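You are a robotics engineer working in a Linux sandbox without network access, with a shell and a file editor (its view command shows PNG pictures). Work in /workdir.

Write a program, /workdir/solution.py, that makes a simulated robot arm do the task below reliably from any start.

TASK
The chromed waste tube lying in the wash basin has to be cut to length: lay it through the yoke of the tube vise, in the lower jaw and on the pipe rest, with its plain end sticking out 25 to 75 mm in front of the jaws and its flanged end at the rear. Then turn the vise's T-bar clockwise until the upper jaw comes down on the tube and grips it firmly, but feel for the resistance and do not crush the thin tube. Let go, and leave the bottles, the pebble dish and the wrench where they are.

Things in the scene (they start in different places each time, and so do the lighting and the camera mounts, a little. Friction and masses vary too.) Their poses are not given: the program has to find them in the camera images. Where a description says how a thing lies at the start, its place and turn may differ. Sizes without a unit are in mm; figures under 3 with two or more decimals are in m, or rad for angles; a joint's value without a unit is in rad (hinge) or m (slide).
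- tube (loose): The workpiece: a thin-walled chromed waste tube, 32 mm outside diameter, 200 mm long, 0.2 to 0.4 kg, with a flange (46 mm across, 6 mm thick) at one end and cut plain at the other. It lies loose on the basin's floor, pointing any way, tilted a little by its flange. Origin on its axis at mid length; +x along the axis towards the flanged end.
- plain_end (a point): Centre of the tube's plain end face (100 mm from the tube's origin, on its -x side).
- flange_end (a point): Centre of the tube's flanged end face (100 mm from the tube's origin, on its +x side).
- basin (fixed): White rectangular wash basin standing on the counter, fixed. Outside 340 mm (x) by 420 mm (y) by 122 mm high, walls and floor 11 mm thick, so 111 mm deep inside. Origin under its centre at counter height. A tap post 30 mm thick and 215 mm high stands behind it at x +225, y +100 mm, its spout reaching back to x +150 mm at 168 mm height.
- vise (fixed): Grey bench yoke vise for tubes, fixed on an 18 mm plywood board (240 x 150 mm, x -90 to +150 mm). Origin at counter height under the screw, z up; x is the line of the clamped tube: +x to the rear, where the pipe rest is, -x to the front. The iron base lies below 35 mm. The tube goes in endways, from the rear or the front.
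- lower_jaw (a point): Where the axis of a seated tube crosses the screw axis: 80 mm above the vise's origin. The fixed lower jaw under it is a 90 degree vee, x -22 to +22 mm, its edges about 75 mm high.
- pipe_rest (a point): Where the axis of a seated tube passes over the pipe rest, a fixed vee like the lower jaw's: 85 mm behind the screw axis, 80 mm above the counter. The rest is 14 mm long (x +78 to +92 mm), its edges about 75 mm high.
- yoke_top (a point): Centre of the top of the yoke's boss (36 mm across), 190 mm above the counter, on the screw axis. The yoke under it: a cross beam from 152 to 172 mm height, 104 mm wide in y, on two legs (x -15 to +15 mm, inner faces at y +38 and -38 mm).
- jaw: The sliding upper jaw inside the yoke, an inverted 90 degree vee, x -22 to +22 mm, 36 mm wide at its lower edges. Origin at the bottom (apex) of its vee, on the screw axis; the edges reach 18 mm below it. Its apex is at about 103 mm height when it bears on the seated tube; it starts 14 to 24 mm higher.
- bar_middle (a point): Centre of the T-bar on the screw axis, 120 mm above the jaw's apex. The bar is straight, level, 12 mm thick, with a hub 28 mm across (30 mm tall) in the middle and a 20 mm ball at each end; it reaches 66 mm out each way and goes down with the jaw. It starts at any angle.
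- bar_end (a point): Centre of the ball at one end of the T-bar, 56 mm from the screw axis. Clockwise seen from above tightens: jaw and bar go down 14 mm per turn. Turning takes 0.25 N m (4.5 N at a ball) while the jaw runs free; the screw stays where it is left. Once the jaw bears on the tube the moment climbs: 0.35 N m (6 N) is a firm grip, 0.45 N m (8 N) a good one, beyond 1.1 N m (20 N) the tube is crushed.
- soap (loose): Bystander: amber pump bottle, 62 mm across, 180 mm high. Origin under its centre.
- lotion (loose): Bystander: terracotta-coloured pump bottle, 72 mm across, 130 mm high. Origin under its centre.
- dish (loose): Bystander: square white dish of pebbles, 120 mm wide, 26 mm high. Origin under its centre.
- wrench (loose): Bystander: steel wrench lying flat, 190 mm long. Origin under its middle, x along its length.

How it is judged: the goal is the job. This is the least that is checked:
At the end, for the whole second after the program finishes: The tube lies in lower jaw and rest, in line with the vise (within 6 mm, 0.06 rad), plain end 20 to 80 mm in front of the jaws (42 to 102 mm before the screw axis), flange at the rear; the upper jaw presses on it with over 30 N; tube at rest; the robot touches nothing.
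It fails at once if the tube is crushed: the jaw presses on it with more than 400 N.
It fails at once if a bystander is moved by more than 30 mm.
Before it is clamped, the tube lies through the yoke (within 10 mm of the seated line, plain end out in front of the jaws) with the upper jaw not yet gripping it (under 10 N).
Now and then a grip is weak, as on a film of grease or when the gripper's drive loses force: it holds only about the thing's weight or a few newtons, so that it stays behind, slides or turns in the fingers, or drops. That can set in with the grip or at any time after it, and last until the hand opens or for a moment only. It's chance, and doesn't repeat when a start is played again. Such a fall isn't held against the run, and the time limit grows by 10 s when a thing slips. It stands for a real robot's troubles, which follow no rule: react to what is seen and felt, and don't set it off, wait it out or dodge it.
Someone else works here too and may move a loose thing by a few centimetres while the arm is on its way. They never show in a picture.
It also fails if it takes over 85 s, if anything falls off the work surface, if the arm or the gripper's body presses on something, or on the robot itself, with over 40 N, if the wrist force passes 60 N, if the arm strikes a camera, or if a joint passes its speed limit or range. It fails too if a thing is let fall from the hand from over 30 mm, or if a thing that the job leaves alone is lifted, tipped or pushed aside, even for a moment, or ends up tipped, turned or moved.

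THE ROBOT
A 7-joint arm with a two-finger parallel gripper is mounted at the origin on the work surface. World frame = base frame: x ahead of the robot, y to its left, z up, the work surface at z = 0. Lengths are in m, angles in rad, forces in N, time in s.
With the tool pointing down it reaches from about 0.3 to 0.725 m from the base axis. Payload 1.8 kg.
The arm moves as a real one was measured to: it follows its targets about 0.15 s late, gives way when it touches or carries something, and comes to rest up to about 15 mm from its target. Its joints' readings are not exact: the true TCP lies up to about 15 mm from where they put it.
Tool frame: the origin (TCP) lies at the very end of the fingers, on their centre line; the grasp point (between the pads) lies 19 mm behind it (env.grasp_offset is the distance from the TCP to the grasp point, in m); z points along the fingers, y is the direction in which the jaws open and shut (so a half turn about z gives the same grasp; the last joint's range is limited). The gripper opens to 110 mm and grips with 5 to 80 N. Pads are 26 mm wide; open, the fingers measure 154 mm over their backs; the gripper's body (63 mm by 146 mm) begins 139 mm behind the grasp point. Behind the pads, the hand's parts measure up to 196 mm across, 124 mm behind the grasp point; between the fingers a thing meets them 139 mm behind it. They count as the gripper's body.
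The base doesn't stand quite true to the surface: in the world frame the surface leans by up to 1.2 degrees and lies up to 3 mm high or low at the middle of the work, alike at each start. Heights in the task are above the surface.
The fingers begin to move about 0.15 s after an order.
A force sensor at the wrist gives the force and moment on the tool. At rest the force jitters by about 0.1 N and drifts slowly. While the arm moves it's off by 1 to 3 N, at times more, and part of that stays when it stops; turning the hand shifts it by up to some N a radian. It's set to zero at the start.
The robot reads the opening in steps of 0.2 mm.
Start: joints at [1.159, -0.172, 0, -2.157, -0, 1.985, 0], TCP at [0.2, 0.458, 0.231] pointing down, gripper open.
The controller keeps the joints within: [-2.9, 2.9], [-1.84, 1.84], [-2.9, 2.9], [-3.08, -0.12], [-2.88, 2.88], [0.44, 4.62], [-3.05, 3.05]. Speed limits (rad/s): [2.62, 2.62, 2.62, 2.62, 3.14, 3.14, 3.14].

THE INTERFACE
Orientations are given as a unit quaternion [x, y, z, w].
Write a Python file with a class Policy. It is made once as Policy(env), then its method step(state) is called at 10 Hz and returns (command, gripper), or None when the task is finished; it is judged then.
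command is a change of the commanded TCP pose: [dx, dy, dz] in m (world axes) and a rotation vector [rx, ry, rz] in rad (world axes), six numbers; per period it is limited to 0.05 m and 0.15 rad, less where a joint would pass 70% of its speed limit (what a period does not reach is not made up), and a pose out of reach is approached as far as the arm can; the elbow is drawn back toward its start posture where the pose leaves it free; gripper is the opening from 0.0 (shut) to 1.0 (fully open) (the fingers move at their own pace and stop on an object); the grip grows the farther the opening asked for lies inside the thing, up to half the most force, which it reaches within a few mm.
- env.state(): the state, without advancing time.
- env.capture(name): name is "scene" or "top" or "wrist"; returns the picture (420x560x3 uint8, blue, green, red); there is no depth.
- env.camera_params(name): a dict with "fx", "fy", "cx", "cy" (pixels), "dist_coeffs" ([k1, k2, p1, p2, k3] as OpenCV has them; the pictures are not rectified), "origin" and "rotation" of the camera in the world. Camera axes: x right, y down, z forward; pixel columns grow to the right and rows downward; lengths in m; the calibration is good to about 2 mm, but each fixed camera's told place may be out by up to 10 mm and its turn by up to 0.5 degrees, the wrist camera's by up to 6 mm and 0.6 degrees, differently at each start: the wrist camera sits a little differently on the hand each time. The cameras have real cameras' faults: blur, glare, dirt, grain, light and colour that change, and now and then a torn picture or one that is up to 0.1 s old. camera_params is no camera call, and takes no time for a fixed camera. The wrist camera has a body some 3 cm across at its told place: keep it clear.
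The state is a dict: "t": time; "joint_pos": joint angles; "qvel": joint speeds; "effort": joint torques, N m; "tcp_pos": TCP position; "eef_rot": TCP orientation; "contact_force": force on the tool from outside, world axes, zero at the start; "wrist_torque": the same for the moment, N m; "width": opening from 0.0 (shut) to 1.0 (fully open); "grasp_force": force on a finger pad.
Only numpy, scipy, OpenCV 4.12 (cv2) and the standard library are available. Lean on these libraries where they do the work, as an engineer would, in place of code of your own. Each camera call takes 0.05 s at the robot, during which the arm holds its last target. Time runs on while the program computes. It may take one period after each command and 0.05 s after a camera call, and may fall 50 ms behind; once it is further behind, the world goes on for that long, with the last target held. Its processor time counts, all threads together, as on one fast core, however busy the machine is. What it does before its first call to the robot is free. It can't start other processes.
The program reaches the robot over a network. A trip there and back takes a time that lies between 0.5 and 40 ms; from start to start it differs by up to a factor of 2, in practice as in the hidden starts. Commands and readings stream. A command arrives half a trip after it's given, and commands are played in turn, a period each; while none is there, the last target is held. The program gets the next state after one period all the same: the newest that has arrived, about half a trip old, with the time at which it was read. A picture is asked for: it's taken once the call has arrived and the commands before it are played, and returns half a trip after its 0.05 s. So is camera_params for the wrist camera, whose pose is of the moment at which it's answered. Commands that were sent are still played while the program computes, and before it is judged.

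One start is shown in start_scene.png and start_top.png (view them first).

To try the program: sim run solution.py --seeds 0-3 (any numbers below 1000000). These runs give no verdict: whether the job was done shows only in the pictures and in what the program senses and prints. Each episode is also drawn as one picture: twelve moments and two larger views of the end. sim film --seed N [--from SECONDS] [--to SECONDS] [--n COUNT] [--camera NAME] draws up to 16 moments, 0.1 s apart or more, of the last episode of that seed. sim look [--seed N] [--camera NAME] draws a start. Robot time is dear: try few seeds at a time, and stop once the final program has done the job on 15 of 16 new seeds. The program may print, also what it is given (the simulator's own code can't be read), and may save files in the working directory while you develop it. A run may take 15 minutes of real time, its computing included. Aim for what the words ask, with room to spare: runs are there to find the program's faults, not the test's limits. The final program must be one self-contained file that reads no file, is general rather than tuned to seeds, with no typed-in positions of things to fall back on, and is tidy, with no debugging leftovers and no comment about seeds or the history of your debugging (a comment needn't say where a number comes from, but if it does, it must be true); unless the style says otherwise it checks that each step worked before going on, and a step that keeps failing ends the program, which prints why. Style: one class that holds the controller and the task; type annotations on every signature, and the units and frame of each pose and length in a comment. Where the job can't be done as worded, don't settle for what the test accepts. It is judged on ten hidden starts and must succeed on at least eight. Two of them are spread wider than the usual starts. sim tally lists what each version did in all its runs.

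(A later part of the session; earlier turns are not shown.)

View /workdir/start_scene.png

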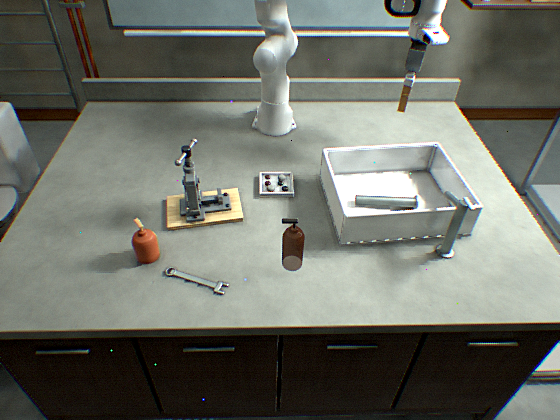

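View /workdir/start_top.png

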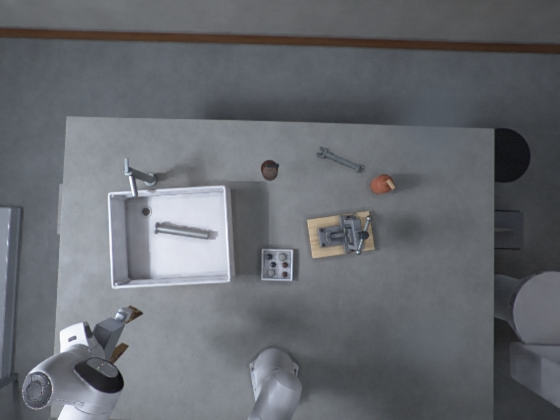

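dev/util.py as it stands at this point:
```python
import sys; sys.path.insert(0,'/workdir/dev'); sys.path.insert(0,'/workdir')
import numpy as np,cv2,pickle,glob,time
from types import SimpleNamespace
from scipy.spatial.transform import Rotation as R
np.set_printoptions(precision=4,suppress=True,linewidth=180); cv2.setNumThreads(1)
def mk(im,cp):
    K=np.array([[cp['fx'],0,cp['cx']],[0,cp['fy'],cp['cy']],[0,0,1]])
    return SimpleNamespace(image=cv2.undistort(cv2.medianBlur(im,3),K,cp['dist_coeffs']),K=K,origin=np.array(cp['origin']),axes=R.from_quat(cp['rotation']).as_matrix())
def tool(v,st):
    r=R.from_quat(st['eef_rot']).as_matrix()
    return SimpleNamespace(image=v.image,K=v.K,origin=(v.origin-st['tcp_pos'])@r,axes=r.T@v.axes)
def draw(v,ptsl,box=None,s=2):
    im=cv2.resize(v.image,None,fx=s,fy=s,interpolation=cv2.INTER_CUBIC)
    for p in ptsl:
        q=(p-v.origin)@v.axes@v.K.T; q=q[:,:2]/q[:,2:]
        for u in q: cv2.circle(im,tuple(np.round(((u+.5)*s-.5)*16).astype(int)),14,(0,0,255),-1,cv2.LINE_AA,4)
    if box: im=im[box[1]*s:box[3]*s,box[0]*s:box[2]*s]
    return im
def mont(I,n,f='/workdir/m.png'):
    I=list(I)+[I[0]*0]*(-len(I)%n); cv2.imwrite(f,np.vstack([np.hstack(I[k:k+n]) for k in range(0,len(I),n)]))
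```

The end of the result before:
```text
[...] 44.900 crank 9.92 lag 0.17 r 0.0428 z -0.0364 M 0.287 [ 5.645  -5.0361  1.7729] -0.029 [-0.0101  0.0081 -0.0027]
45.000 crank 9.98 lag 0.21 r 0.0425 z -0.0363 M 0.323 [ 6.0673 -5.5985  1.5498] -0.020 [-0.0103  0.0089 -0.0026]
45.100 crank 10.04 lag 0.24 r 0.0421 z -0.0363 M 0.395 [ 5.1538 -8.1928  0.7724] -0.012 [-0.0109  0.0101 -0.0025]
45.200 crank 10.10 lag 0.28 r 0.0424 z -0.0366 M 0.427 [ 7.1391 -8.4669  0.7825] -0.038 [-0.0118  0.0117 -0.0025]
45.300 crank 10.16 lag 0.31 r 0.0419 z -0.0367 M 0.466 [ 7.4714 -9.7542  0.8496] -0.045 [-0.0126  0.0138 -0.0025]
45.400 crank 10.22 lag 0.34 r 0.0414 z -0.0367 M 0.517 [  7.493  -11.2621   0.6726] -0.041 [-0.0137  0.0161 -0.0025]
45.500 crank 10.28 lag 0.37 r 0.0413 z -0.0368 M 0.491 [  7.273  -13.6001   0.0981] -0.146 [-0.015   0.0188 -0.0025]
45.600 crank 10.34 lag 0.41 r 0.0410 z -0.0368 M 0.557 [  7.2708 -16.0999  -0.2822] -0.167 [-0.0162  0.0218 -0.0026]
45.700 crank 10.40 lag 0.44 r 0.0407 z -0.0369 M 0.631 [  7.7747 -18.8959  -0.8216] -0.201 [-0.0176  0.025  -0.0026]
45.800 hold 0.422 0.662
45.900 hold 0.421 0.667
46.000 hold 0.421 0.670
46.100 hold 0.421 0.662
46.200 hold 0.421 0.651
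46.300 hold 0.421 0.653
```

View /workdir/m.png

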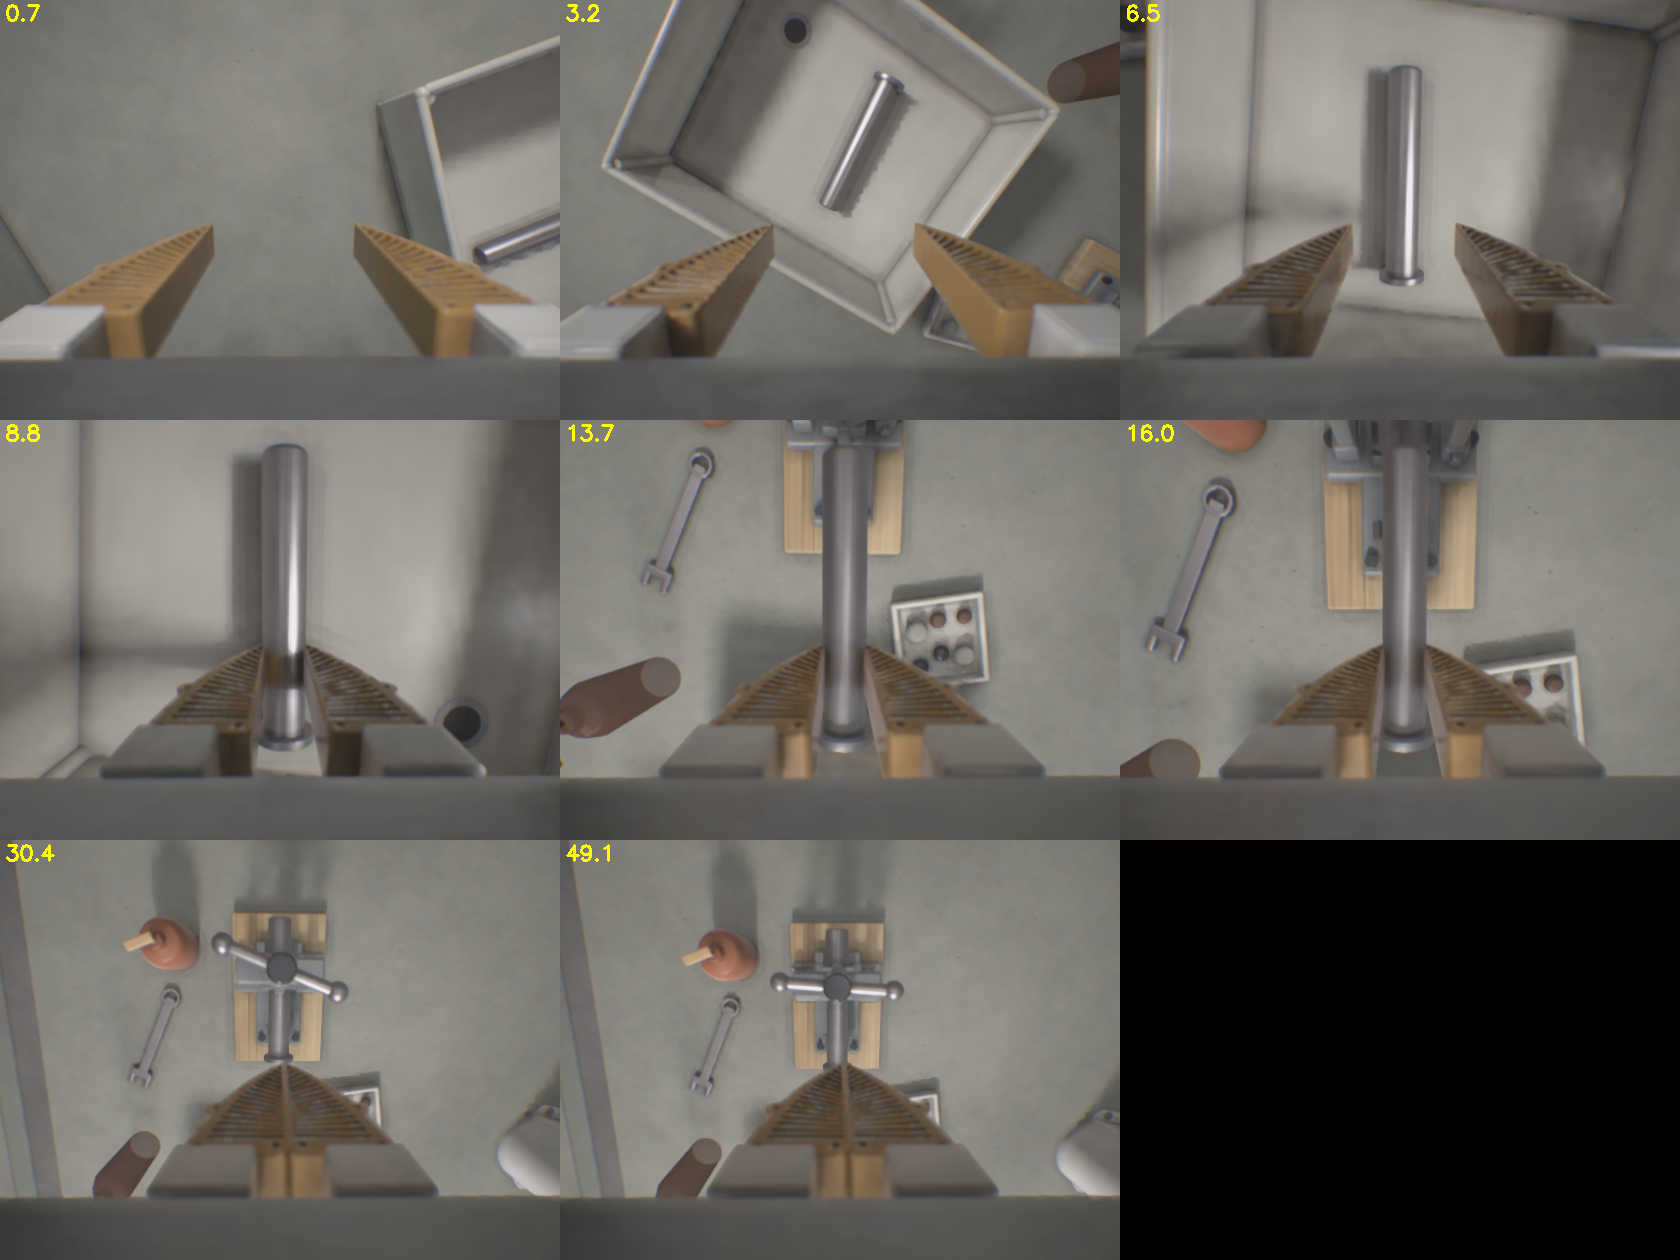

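```bash
cd /workdir; python3 -c "
import sys;sys.path.insert(0,'dev')
from util import *
L,V,T=pickle.load(open(sorted(glob.glob('dev/d/run_*'))[-1],'rb'))
for st,p,tr,o in L:
  t=st['t']
  if 8<t<24 and int(t*10)%2==0 or (33<t<47 and int(t*10)%6==0): print('%.1f'%t,st['tcp_pos']-p[:3],st['contact_force'].round(1),st['wrist_torque'].round(2),R.from_quat(st['eef_rot']).as_matrix()[:2,2].round(3),'%.4f %.1f'%(st['width']*.11,st['grasp_force']))
"
```

```text
8.1 [ 0.0006 -0.0001  0.0066] [-0.5 -0.7  0. ] [-0.06 -0.26 -0.  ] [-0.069 -0.006] 0.0659 0.0
8.3 [0.0012 0.     0.0005] [-1.4 -0.2 -0.7] [-0.06 -0.25  0.  ] [-0.069 -0.006] 0.0659 0.0
8.5 [0.0022 0.0005 0.0013] [-1.  -0.6 -0.1] [-0.06 -0.25  0.  ] [-0.067 -0.005] 0.0659 0.0
8.7 [0.0024 0.0004 0.0013] [-1.5  0.6 -0.6] [0.22 0.04 0.02] [-0.067 -0.005] 0.0290 40.0
9.0 [ 0.0024  0.0004 -0.0103] [-1.1 -0.4 -0.9] [-0.1  -0.31  0.05] [-0.067 -0.004] 0.0290 40.0
9.2 [ 0.0037  0.0011 -0.0535] [-2.1 -0.5 -3.7] [-0.17 -0.15  0.01] [-0.065 -0.003] 0.0290 40.0
9.4 [ 0.0147  0.0067 -0.0833] [-2.1 -0.7 -5.1] [-0.09 -0.5   0.02] [-0.041  0.009] 0.0290 40.0
9.6 [ 0.0151  0.0104 -0.0644] [-1.1 -0.8 -1.8] [-0.09 -0.41  0.01] [-0.038  0.015] 0.0290 40.0
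9.8 [ 0.0087  0.0183 -0.0234] [-1.2  0.4 -0.8] [-0.05 -0.28  0.03] [-0.047  0.015] 0.0290 40.0
10.0 [ 0.0076  0.0232 -0.003 ] [-1.9  0.1 -3.2] [-0.05 -0.29  0.02] [-0.06   0.011] 0.0290 40.0
10.2 [ 0.0113  0.0176 -0.0065] [ 0.1 -0.2 -3.7] [-0.18 -0.55  0.02] [-0.072 -0.   ] 0.0290 40.0
10.4 [ 0.0062  0.0148 -0.006 ] [-1.5 -0.6 -5.2] [-0.21 -0.43  0.02] [-0.088  0.005] 0.0290 40.0
10.6 [ 0.0031  0.0167 -0.0014] [-1.1 -1.6 -4.2] [-0.26 -0.38  0.02] [-0.078  0.026] 0.0290 40.0
10.8 [ 0.0022  0.0182 -0.0012] [-1.2  1.8 -4.5] [-0.37 -0.28  0.01] [-0.058  0.045] 0.0290 40.0
11.0 [ 0.002   0.0199 -0.0018] [ 0.6  0.5 -3.9] [-0.42 -0.16  0.01] [-0.033  0.059] 0.0290 40.0
11.2 [ 0.0017  0.0223 -0.0013] [ 0.6  1.1 -2.4] [-0.44 -0.02  0.03] [-0.007  0.069] 0.0290 40.0
11.4 [ 0.0012  0.0259 -0.0009] [ 0.3  0.9 -4.1] [-0.45  0.1   0.01] [0.017 0.079] 0.0290 40.0
11.6 [ 0.0009  0.0301 -0.0005] [ 0.5  0.2 -4.1] [-0.38  0.2   0.01] [0.038 0.085] 0.0290 40.0
11.8 [ 0.0012  0.0302 -0.0004] [-2.   0.3 -5.3] [-0.33  0.29  0.  ] [0.058 0.072] 0.0290 40.0
12.0 [ 0.0015  0.0289 -0.0003] [ 1.1 -0.6 -5.4] [-0.25  0.34 -0.  ] [0.073 0.05 ] 0.0290 40.0
12.2 [ 0.0017  0.0288 -0.0001] [-0.6 -1.3 -2. ] [-0.11  0.38 -0.01] [0.082 0.023] 0.0290 40.0
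12.4 [0.002  0.0286 0.0002] [ 0.8 -0.7 -3.2] [ 0.03  0.4  -0.01] [ 0.084 -0.004] 0.0290 40.0
12.6 [0.0035 0.0282 0.0005] [-0.1 -1.4 -3.8] [ 0.14  0.36 -0.02] [ 0.083 -0.03 ] 0.0290 40.0
12.8 [0.0065 0.0281 0.0007] [-0.2 -1.  -3. ] [0.25 0.31 0.  ] [ 0.082 -0.053] 0.0290 40.0
13.0 [0.0096 0.0274 0.0018] [ 0.3 -0.3 -3.1] [0.33 0.2  0.  ] [ 0.08  -0.071] 0.0290 40.0
13.2 [0.0058 0.0187 0.0012] [-2.1 -0.5 -4.1] [ 0.35  0.18 -0.02] [ 0.064 -0.084] 0.0290 40.0
13.4 [0.0004 0.0067 0.002 ] [-1.1 -2.5 -2.8] [ 0.29  0.12 -0.04] [ 0.045 -0.092] 0.0290 40.0
13.6 [-0.0004  0.0058  0.0026] [-1.  -1.3 -4.4] [ 0.42  0.04 -0.02] [ 0.032 -0.095] 0.0290 40.0
13.9 [0.0002 0.0097 0.0025] [-0.8 -1.4 -3.6] [ 0.46 -0.07 -0.01] [ 0.017 -0.1  ] 0.0290 40.0
14.1 [-0.0023  0.0257  0.0106] [-2.8  0.1 -2.5] [ 0.58 -0.07 -0.01] [ 0.008 -0.106] 0.0290 40.0
14.3 [-0.007   0.0292  0.0193] [-1.2 -0.  -3.8] [ 0.58 -0.14 -0.01] [-0.008 -0.113] 0.0290 40.0
14.5 [-0.0112  0.0107  0.0318] [-0.9 -0.9 -2.6] [ 0.28 -0.13 -0.01] [-0.029 -0.113] 0.0290 40.0
14.7 [-0.006   0.0016  0.0351] [-0.7 -2.9 -3.2] [ 0.36 -0.25  0.01] [-0.03  -0.112] 0.0290 40.0
14.9 [-0.0022  0.0031  0.0143] [-1.6 -2.3 -4.1] [ 0.53 -0.22 -0.01] [-0.025 -0.11 ] 0.0290 40.0
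15.1 [0.     0.0011 0.0005] [-1.2 -1.9 -4.8] [ 0.48 -0.16 -0.01] [-0.014 -0.109] 0.0290 40.0
15.3 [ 0.0037 -0.0019  0.001 ] [-1.1 -1.3 -3.4] [ 0.44 -0.14 -0.  ] [-0.001 -0.11 ] 0.0290 40.0
15.5 [ 0.0038 -0.0027 -0.0003] [-0.7 -1.4 -3.6] [ 0.45 -0.11 -0.  ] [ 0.003 -0.11 ] 0.0290 40.0
15.7 [ 0.0012 -0.0017 -0.0017] [ 0.  -1.1 -3.2] [ 0.46 -0.1  -0.  ] [ 0.002 -0.109] 0.0290 40.0
15.9 [-0.0004 -0.0003 -0.0001] [-0.8 -1.2 -3.8] [ 0.46 -0.08 -0.01] [ 0.004 -0.108] 0.0290 40.0
16.2 [-0.0025  0.0014  0.0066] [-0.4 -1.4 -3.4] [ 0.45 -0.1  -0.01] [ 0.006 -0.108] 0.0290 40.0
16.4 [-0.0039  0.0011  0.0059] [-1.4 -1.5 -3.4] [ 0.46 -0.08 -0.01] [ 0.005 -0.107] 0.0290 40.0
16.6 [-0.0046  0.0006  0.0044] [-0.9 -1.2 -3.2] [ 0.44 -0.06 -0.02] [ 0.006 -0.107] 0.0290 40.0
16.8 [-0.0033  0.0009  0.0024] [-1.  -1.  -3.9] [ 0.45 -0.07 -0.01] [ 0.008 -0.107] 0.0290 40.0
17.0 [-0.0019  0.0006 -0.0013] [-0.8 -0.9 -3.4] [ 0.47 -0.05 -0.  ] [ 0.007 -0.106] 0.0290 40.0
17.2 [ 0.0016 -0.0005 -0.0016] [-0.1 -1.2 -3.4] [ 0.46 -0.1   0.  ] [ 0.008 -0.107] 0.0290 40.0
17.4 [ 0.0041 -0.001  -0.0005] [-0.7 -1.2 -3.4] [ 0.46 -0.07 -0.01] [ 0.011 -0.108] 0.0290 40.0
17.6 [ 0.0043 -0.0008  0.0004] [-0.8 -1.  -3.4] [ 0.47 -0.05 -0.01] [ 0.012 -0.108] 0.0290 40.0
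17.8 [ 0.0043 -0.0008  0.0034] [-0.8 -0.8 -3.5] [ 0.46 -0.06 -0.01] [ 0.012 -0.107] 0.0290 40.0
18.0 [ 0.0033 -0.0007  0.0051] [-0.5 -1.5 -3.3] [ 0.44 -0.1  -0.01] [ 0.009 -0.107] 0.0290 40.0
18.2 [-0.     -0.0001  0.0042] [ 0.1 -1.7 -3.2] [ 0.46 -0.09 -0.  ] [ 0.001 -0.105] 0.0290 40.0
18.4 [-0.0025  0.0004  0.0039] [-0.9 -1.1 -3.2] [ 0.44 -0.1  -0.01] [-0.005 -0.104] 0.0290 40.0
18.6 [-0.0037  0.0006  0.0047] [ 0.6 -1.2 -2.9] [ 0.29 -0.41  0.12] [-0.01  -0.104] 0.0290 40.0
18.8 [-0.0033  0.0009  0.0067] [-0.  -1.  -2.5] [ 0.31 -0.38  0.1 ] [-0.009 -0.103] 0.0290 40.0
19.0 [-0.0012  0.0018 -0.0022] [-0.9 -0.5 -0.9] [ 0.29 -0.07 -0.01] [-0.004 -0.103] 0.0290 40.0
19.2 [-0.0009  0.005  -0.0113] [-1.8  0.1 -0.4] [ 0.39  0.39 -0.2 ] [-0.003 -0.103] 0.0290 40.0
19.4 [ 0.0009  0.0005 -0.0084] [-1.5 -2.  -2.9] [ 0.35  0.2  -0.1 ] [ 0.003 -0.104] 0.0290 40.0
19.6 [ 0.0041 -0.0012 -0.0041] [-0.6 -1.1 -3.1] [ 0.44 -0.09  0.01] [ 0.012 -0.106] 0.0290 40.0
19.8 [ 0.0058  0.0001 -0.0014] [ 0.4 -1.8 -2.9] [ 0.46 -0.05 -0.01] [ 0.017 -0.106] 0.0290 40.0
20.0 [0.0064 0.0003 0.0008] [-0.5 -0.7 -3.2] [ 0.46 -0.09 -0.01] [ 0.02  -0.106] 0.0290 40.0
20.2 [0.0028 0.0004 0.0007] [-1.  -1.1 -3.7] [ 0.45 -0.05 -0.03] [ 0.01  -0.106] 0.0290 40.0
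20.4 [-0.0005  0.0002 -0.    ] [-1.1 -1.3 -3.6] [ 0.46 -0.07 -0.01] [ 0.001 -0.105] 0.0290 40.0
20.6 [-0.0014  0.006  -0.0002] [-0.5 -0.7 -3.4] [ 0.48 -0.09 -0.  ] [-0.001 -0.105] 0.0290 40.0
20.8 [-0.0024  0.011  -0.0002] [-0.6 -0.9 -3.8] [ 0.5  -0.13 -0.01] [-0.002 -0.105] 0.0290 40.0
21.0 [-0.0046  0.0108 -0.0001] [-0.8 -0.8 -4. ] [ 0.43 -0.08 -0.  ] [-0.003 -0.105] 0.0290 40.0
21.2 [-0.0046  0.0113  0.0016] [ 0.1 -1.1 -3.7] [ 0.44 -0.09 -0.01] [-0.001 -0.105] 0.0290 40.0
21.4 [-0.0041  0.0122  0.0037] [-0.7 -0.5 -2.9] [ 0.47 -0.11 -0.02] [ 0.003 -0.107] 0.0290 40.0
21.6 [-0.0045  0.0121  0.0048] [-1.2 -0.9 -3.1] [ 0.45 -0.06 -0.02] [ 0.004 -0.108] 0.0290 40.0
21.8 [-0.0038  0.0111  0.0026] [-0.4 -1.4 -3. ] [ 0.46 -0.08 -0.  ] [ 0.001 -0.108] 0.0290 40.0
22.0 [-0.002   0.0101 -0.0002] [-0.6 -0.5 -4.1] [ 0.46 -0.11 -0.01] [-0.003 -0.109] 0.0290 40.0
22.2 [-0.0003  0.0035 -0.0009] [-0.5 -1.3 -3.8] [ 0.43 -0.12 -0.  ] [-0.003 -0.111] 0.0290 40.0
22.4 [ 0.0003 -0.0014 -0.0003] [-1.  -1.2 -3. ] [ 0.41 -0.07 -0.02] [-0.001 -0.112] 0.0290 40.0
22.6 [ 0.0004 -0.0011  0.0019] [-0.6 -1.4 -3.2] [ 0.42 -0.08 -0.01] [-0.001 -0.11 ] 0.0290 40.0
22.8 [ 0.0005 -0.0002  0.0047] [-0.6 -1.1 -3.3] [ 0.44 -0.1  -0.01] [-0.001 -0.107] 0.0290 40.0
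23.0 [-0.0005  0.0003  0.0053] [ 0.1 -1.4 -3.5] [ 0.45 -0.14  0.  ] [-0.004 -0.104] 0.0290 40.0
23.2 [-0.0007  0.0002  0.0046] [-0.  -1.  -2.5] [ 0.35 -0.25  0.07] [-0.005 -0.103] 0.0290 40.0
23.4 [0.0004 0.0001 0.0046] [-0.4 -1.2 -2.1] [ 0.26 -0.08 -0.  ] [ 0.001 -0.104] 0.0290 40.0
23.6 [ 0.0002  0.0001 -0.    ] [-2.2 -0.1  3.1] [ 0.38  0.5  -0.05] [ 0.002 -0.104] 0.0290 40.0
23.8 [ 0.0018 -0.0006  0.0005] [-0.6 -0.8  0.1] [ 0.2  -0.09 -0.01] [ 0.006 -0.105] 0.0617 0.0
33.6 [ 0.0039 -0.0014 -0.    ] [-0.5 -1.4 -0.4] [-0.06 -0.09 -0.01] [0.003 0.001] 0.0005 0.0
34.2 [-0.0124  0.019   0.0031] [-0.3 -1.5  0.2] [0.01 0.01 0.01] [ 0.015 -0.005] 0.0005 0.0
34.8 [0.0133 0.0235 0.0003] [0.3 7.  1.1] [ 2.47 -0.49 -0.07] [0.01  0.013] 0.0005 3.7
35.4 [0.0255 0.0041 0.001 ] [3.4 6.6 3.7] [ 2.13 -1.2  -0.09] [0.001 0.018] 0.0005 4.0
36.0 [ 0.015  -0.0186  0.0027] [ 6.6 -1.7  3.1] [-0.35 -2.18 -0.08] [-0.001 -0.009] 0.0005 3.4
36.6 [-0.0054 -0.0197 -0.0014] [-0.3 -5.3  0.9] [-1.45 -0.69  0.01] [-0.008 -0.008] 0.0005 2.4
37.2 [-0.0179 -0.0133 -0.0004] [-0.6 -7.3 -1.3] [-2.25  0.1   0.01] [-0.016 -0.006] 0.0005 3.5
37.8 [-0.0181  0.0031  0.0035] [-4.7 -2.5  3.8] [-0.63  1.3   0.02] [ 0.003 -0.015] 0.0005 2.6
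38.4 [-0.0069  0.0042  0.0019] [-7.9  1.   6.7] [ 0.5   2.09 -0.02] [-0.002  0.004] 0.0005 4.0
39.0 [-0.0045  0.0079 -0.0048] [-7.1  0.9 -0.9] [0.67 1.86 0.02] [-0.003  0.012] 0.0005 3.7
39.6 [0.0002 0.0092 0.0012] [-4.5  3.6 -1.2] [1.55 1.23 0.03] [0.009 0.006] 0.0005 3.9
40.2 [0.0009 0.0114 0.0022] [-3.1  5.9  1.4] [ 2.34  0.69 -0.08] [0.003 0.006] 0.0005 3.5
40.8 [0.0056 0.005  0.001 ] [0.7 5.5 1.8] [ 2.   -0.51 -0.05] [ 0.008 -0.001] 0.0005 3.0
41.4 [0.007  0.0039 0.0012] [2.6 3.  2. ] [ 1.61 -1.21 -0.03] [ 0.008 -0.004] 0.0005 2.9
42.0 [0.0079 0.0031 0.0012] [2.3 4.4 4.4] [ 1.73 -1.08 -0.06] [-0.    -0.001] 0.0005 3.8
42.6 [ 0.0069  0.0004 -0.0016] [4.4 2.  2.2] [ 1.   -2.   -0.13] [-0.013  0.006] 0.0005 3.6
43.2 [ 0.0082 -0.0036 -0.    ] [ 6.6 -1.6  0.5] [-0.24 -2.35 -0.09] [ 0.004 -0.005] 0.0005 3.2
43.8 [ 0.0035 -0.0061  0.002 ] [ 4.5 -4.3  0.6] [-1.   -1.96 -0.06] [-0.003 -0.007] 0.0005 3.1
44.4 [ 0.003  -0.0074  0.0007] [ 4.8 -4.1  2.6] [-1.01 -1.68 -0.04] [-0.005 -0.006] 0.0005 3.0
45.0 [ 0.0047 -0.0103  0.0002] [ 5.6 -6.4  1.1] [-1.81 -2.15 -0.03] [ 0.004 -0.01 ] 0.0005 4.2
45.6 [ 0.005  -0.0186  0.0006] [  6.8 -16.9  -0.7] [-5.31 -2.62 -0.18] [ 0.017 -0.016] 0.0005 8.9
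46.2 [ 0.0046 -0.0167  0.0006] [  7.8 -21.   -1.3] [-6.6  -2.82 -0.24] [ 0.019 -0.025] 0.0005 10.5
46.8 [-0.0111  0.0113 -0.0007] [ 5.1 -7.1  0.6] [-2.2  -2.02 -0.01] [ 0.006 -0.015] 0.0005 4.1
```

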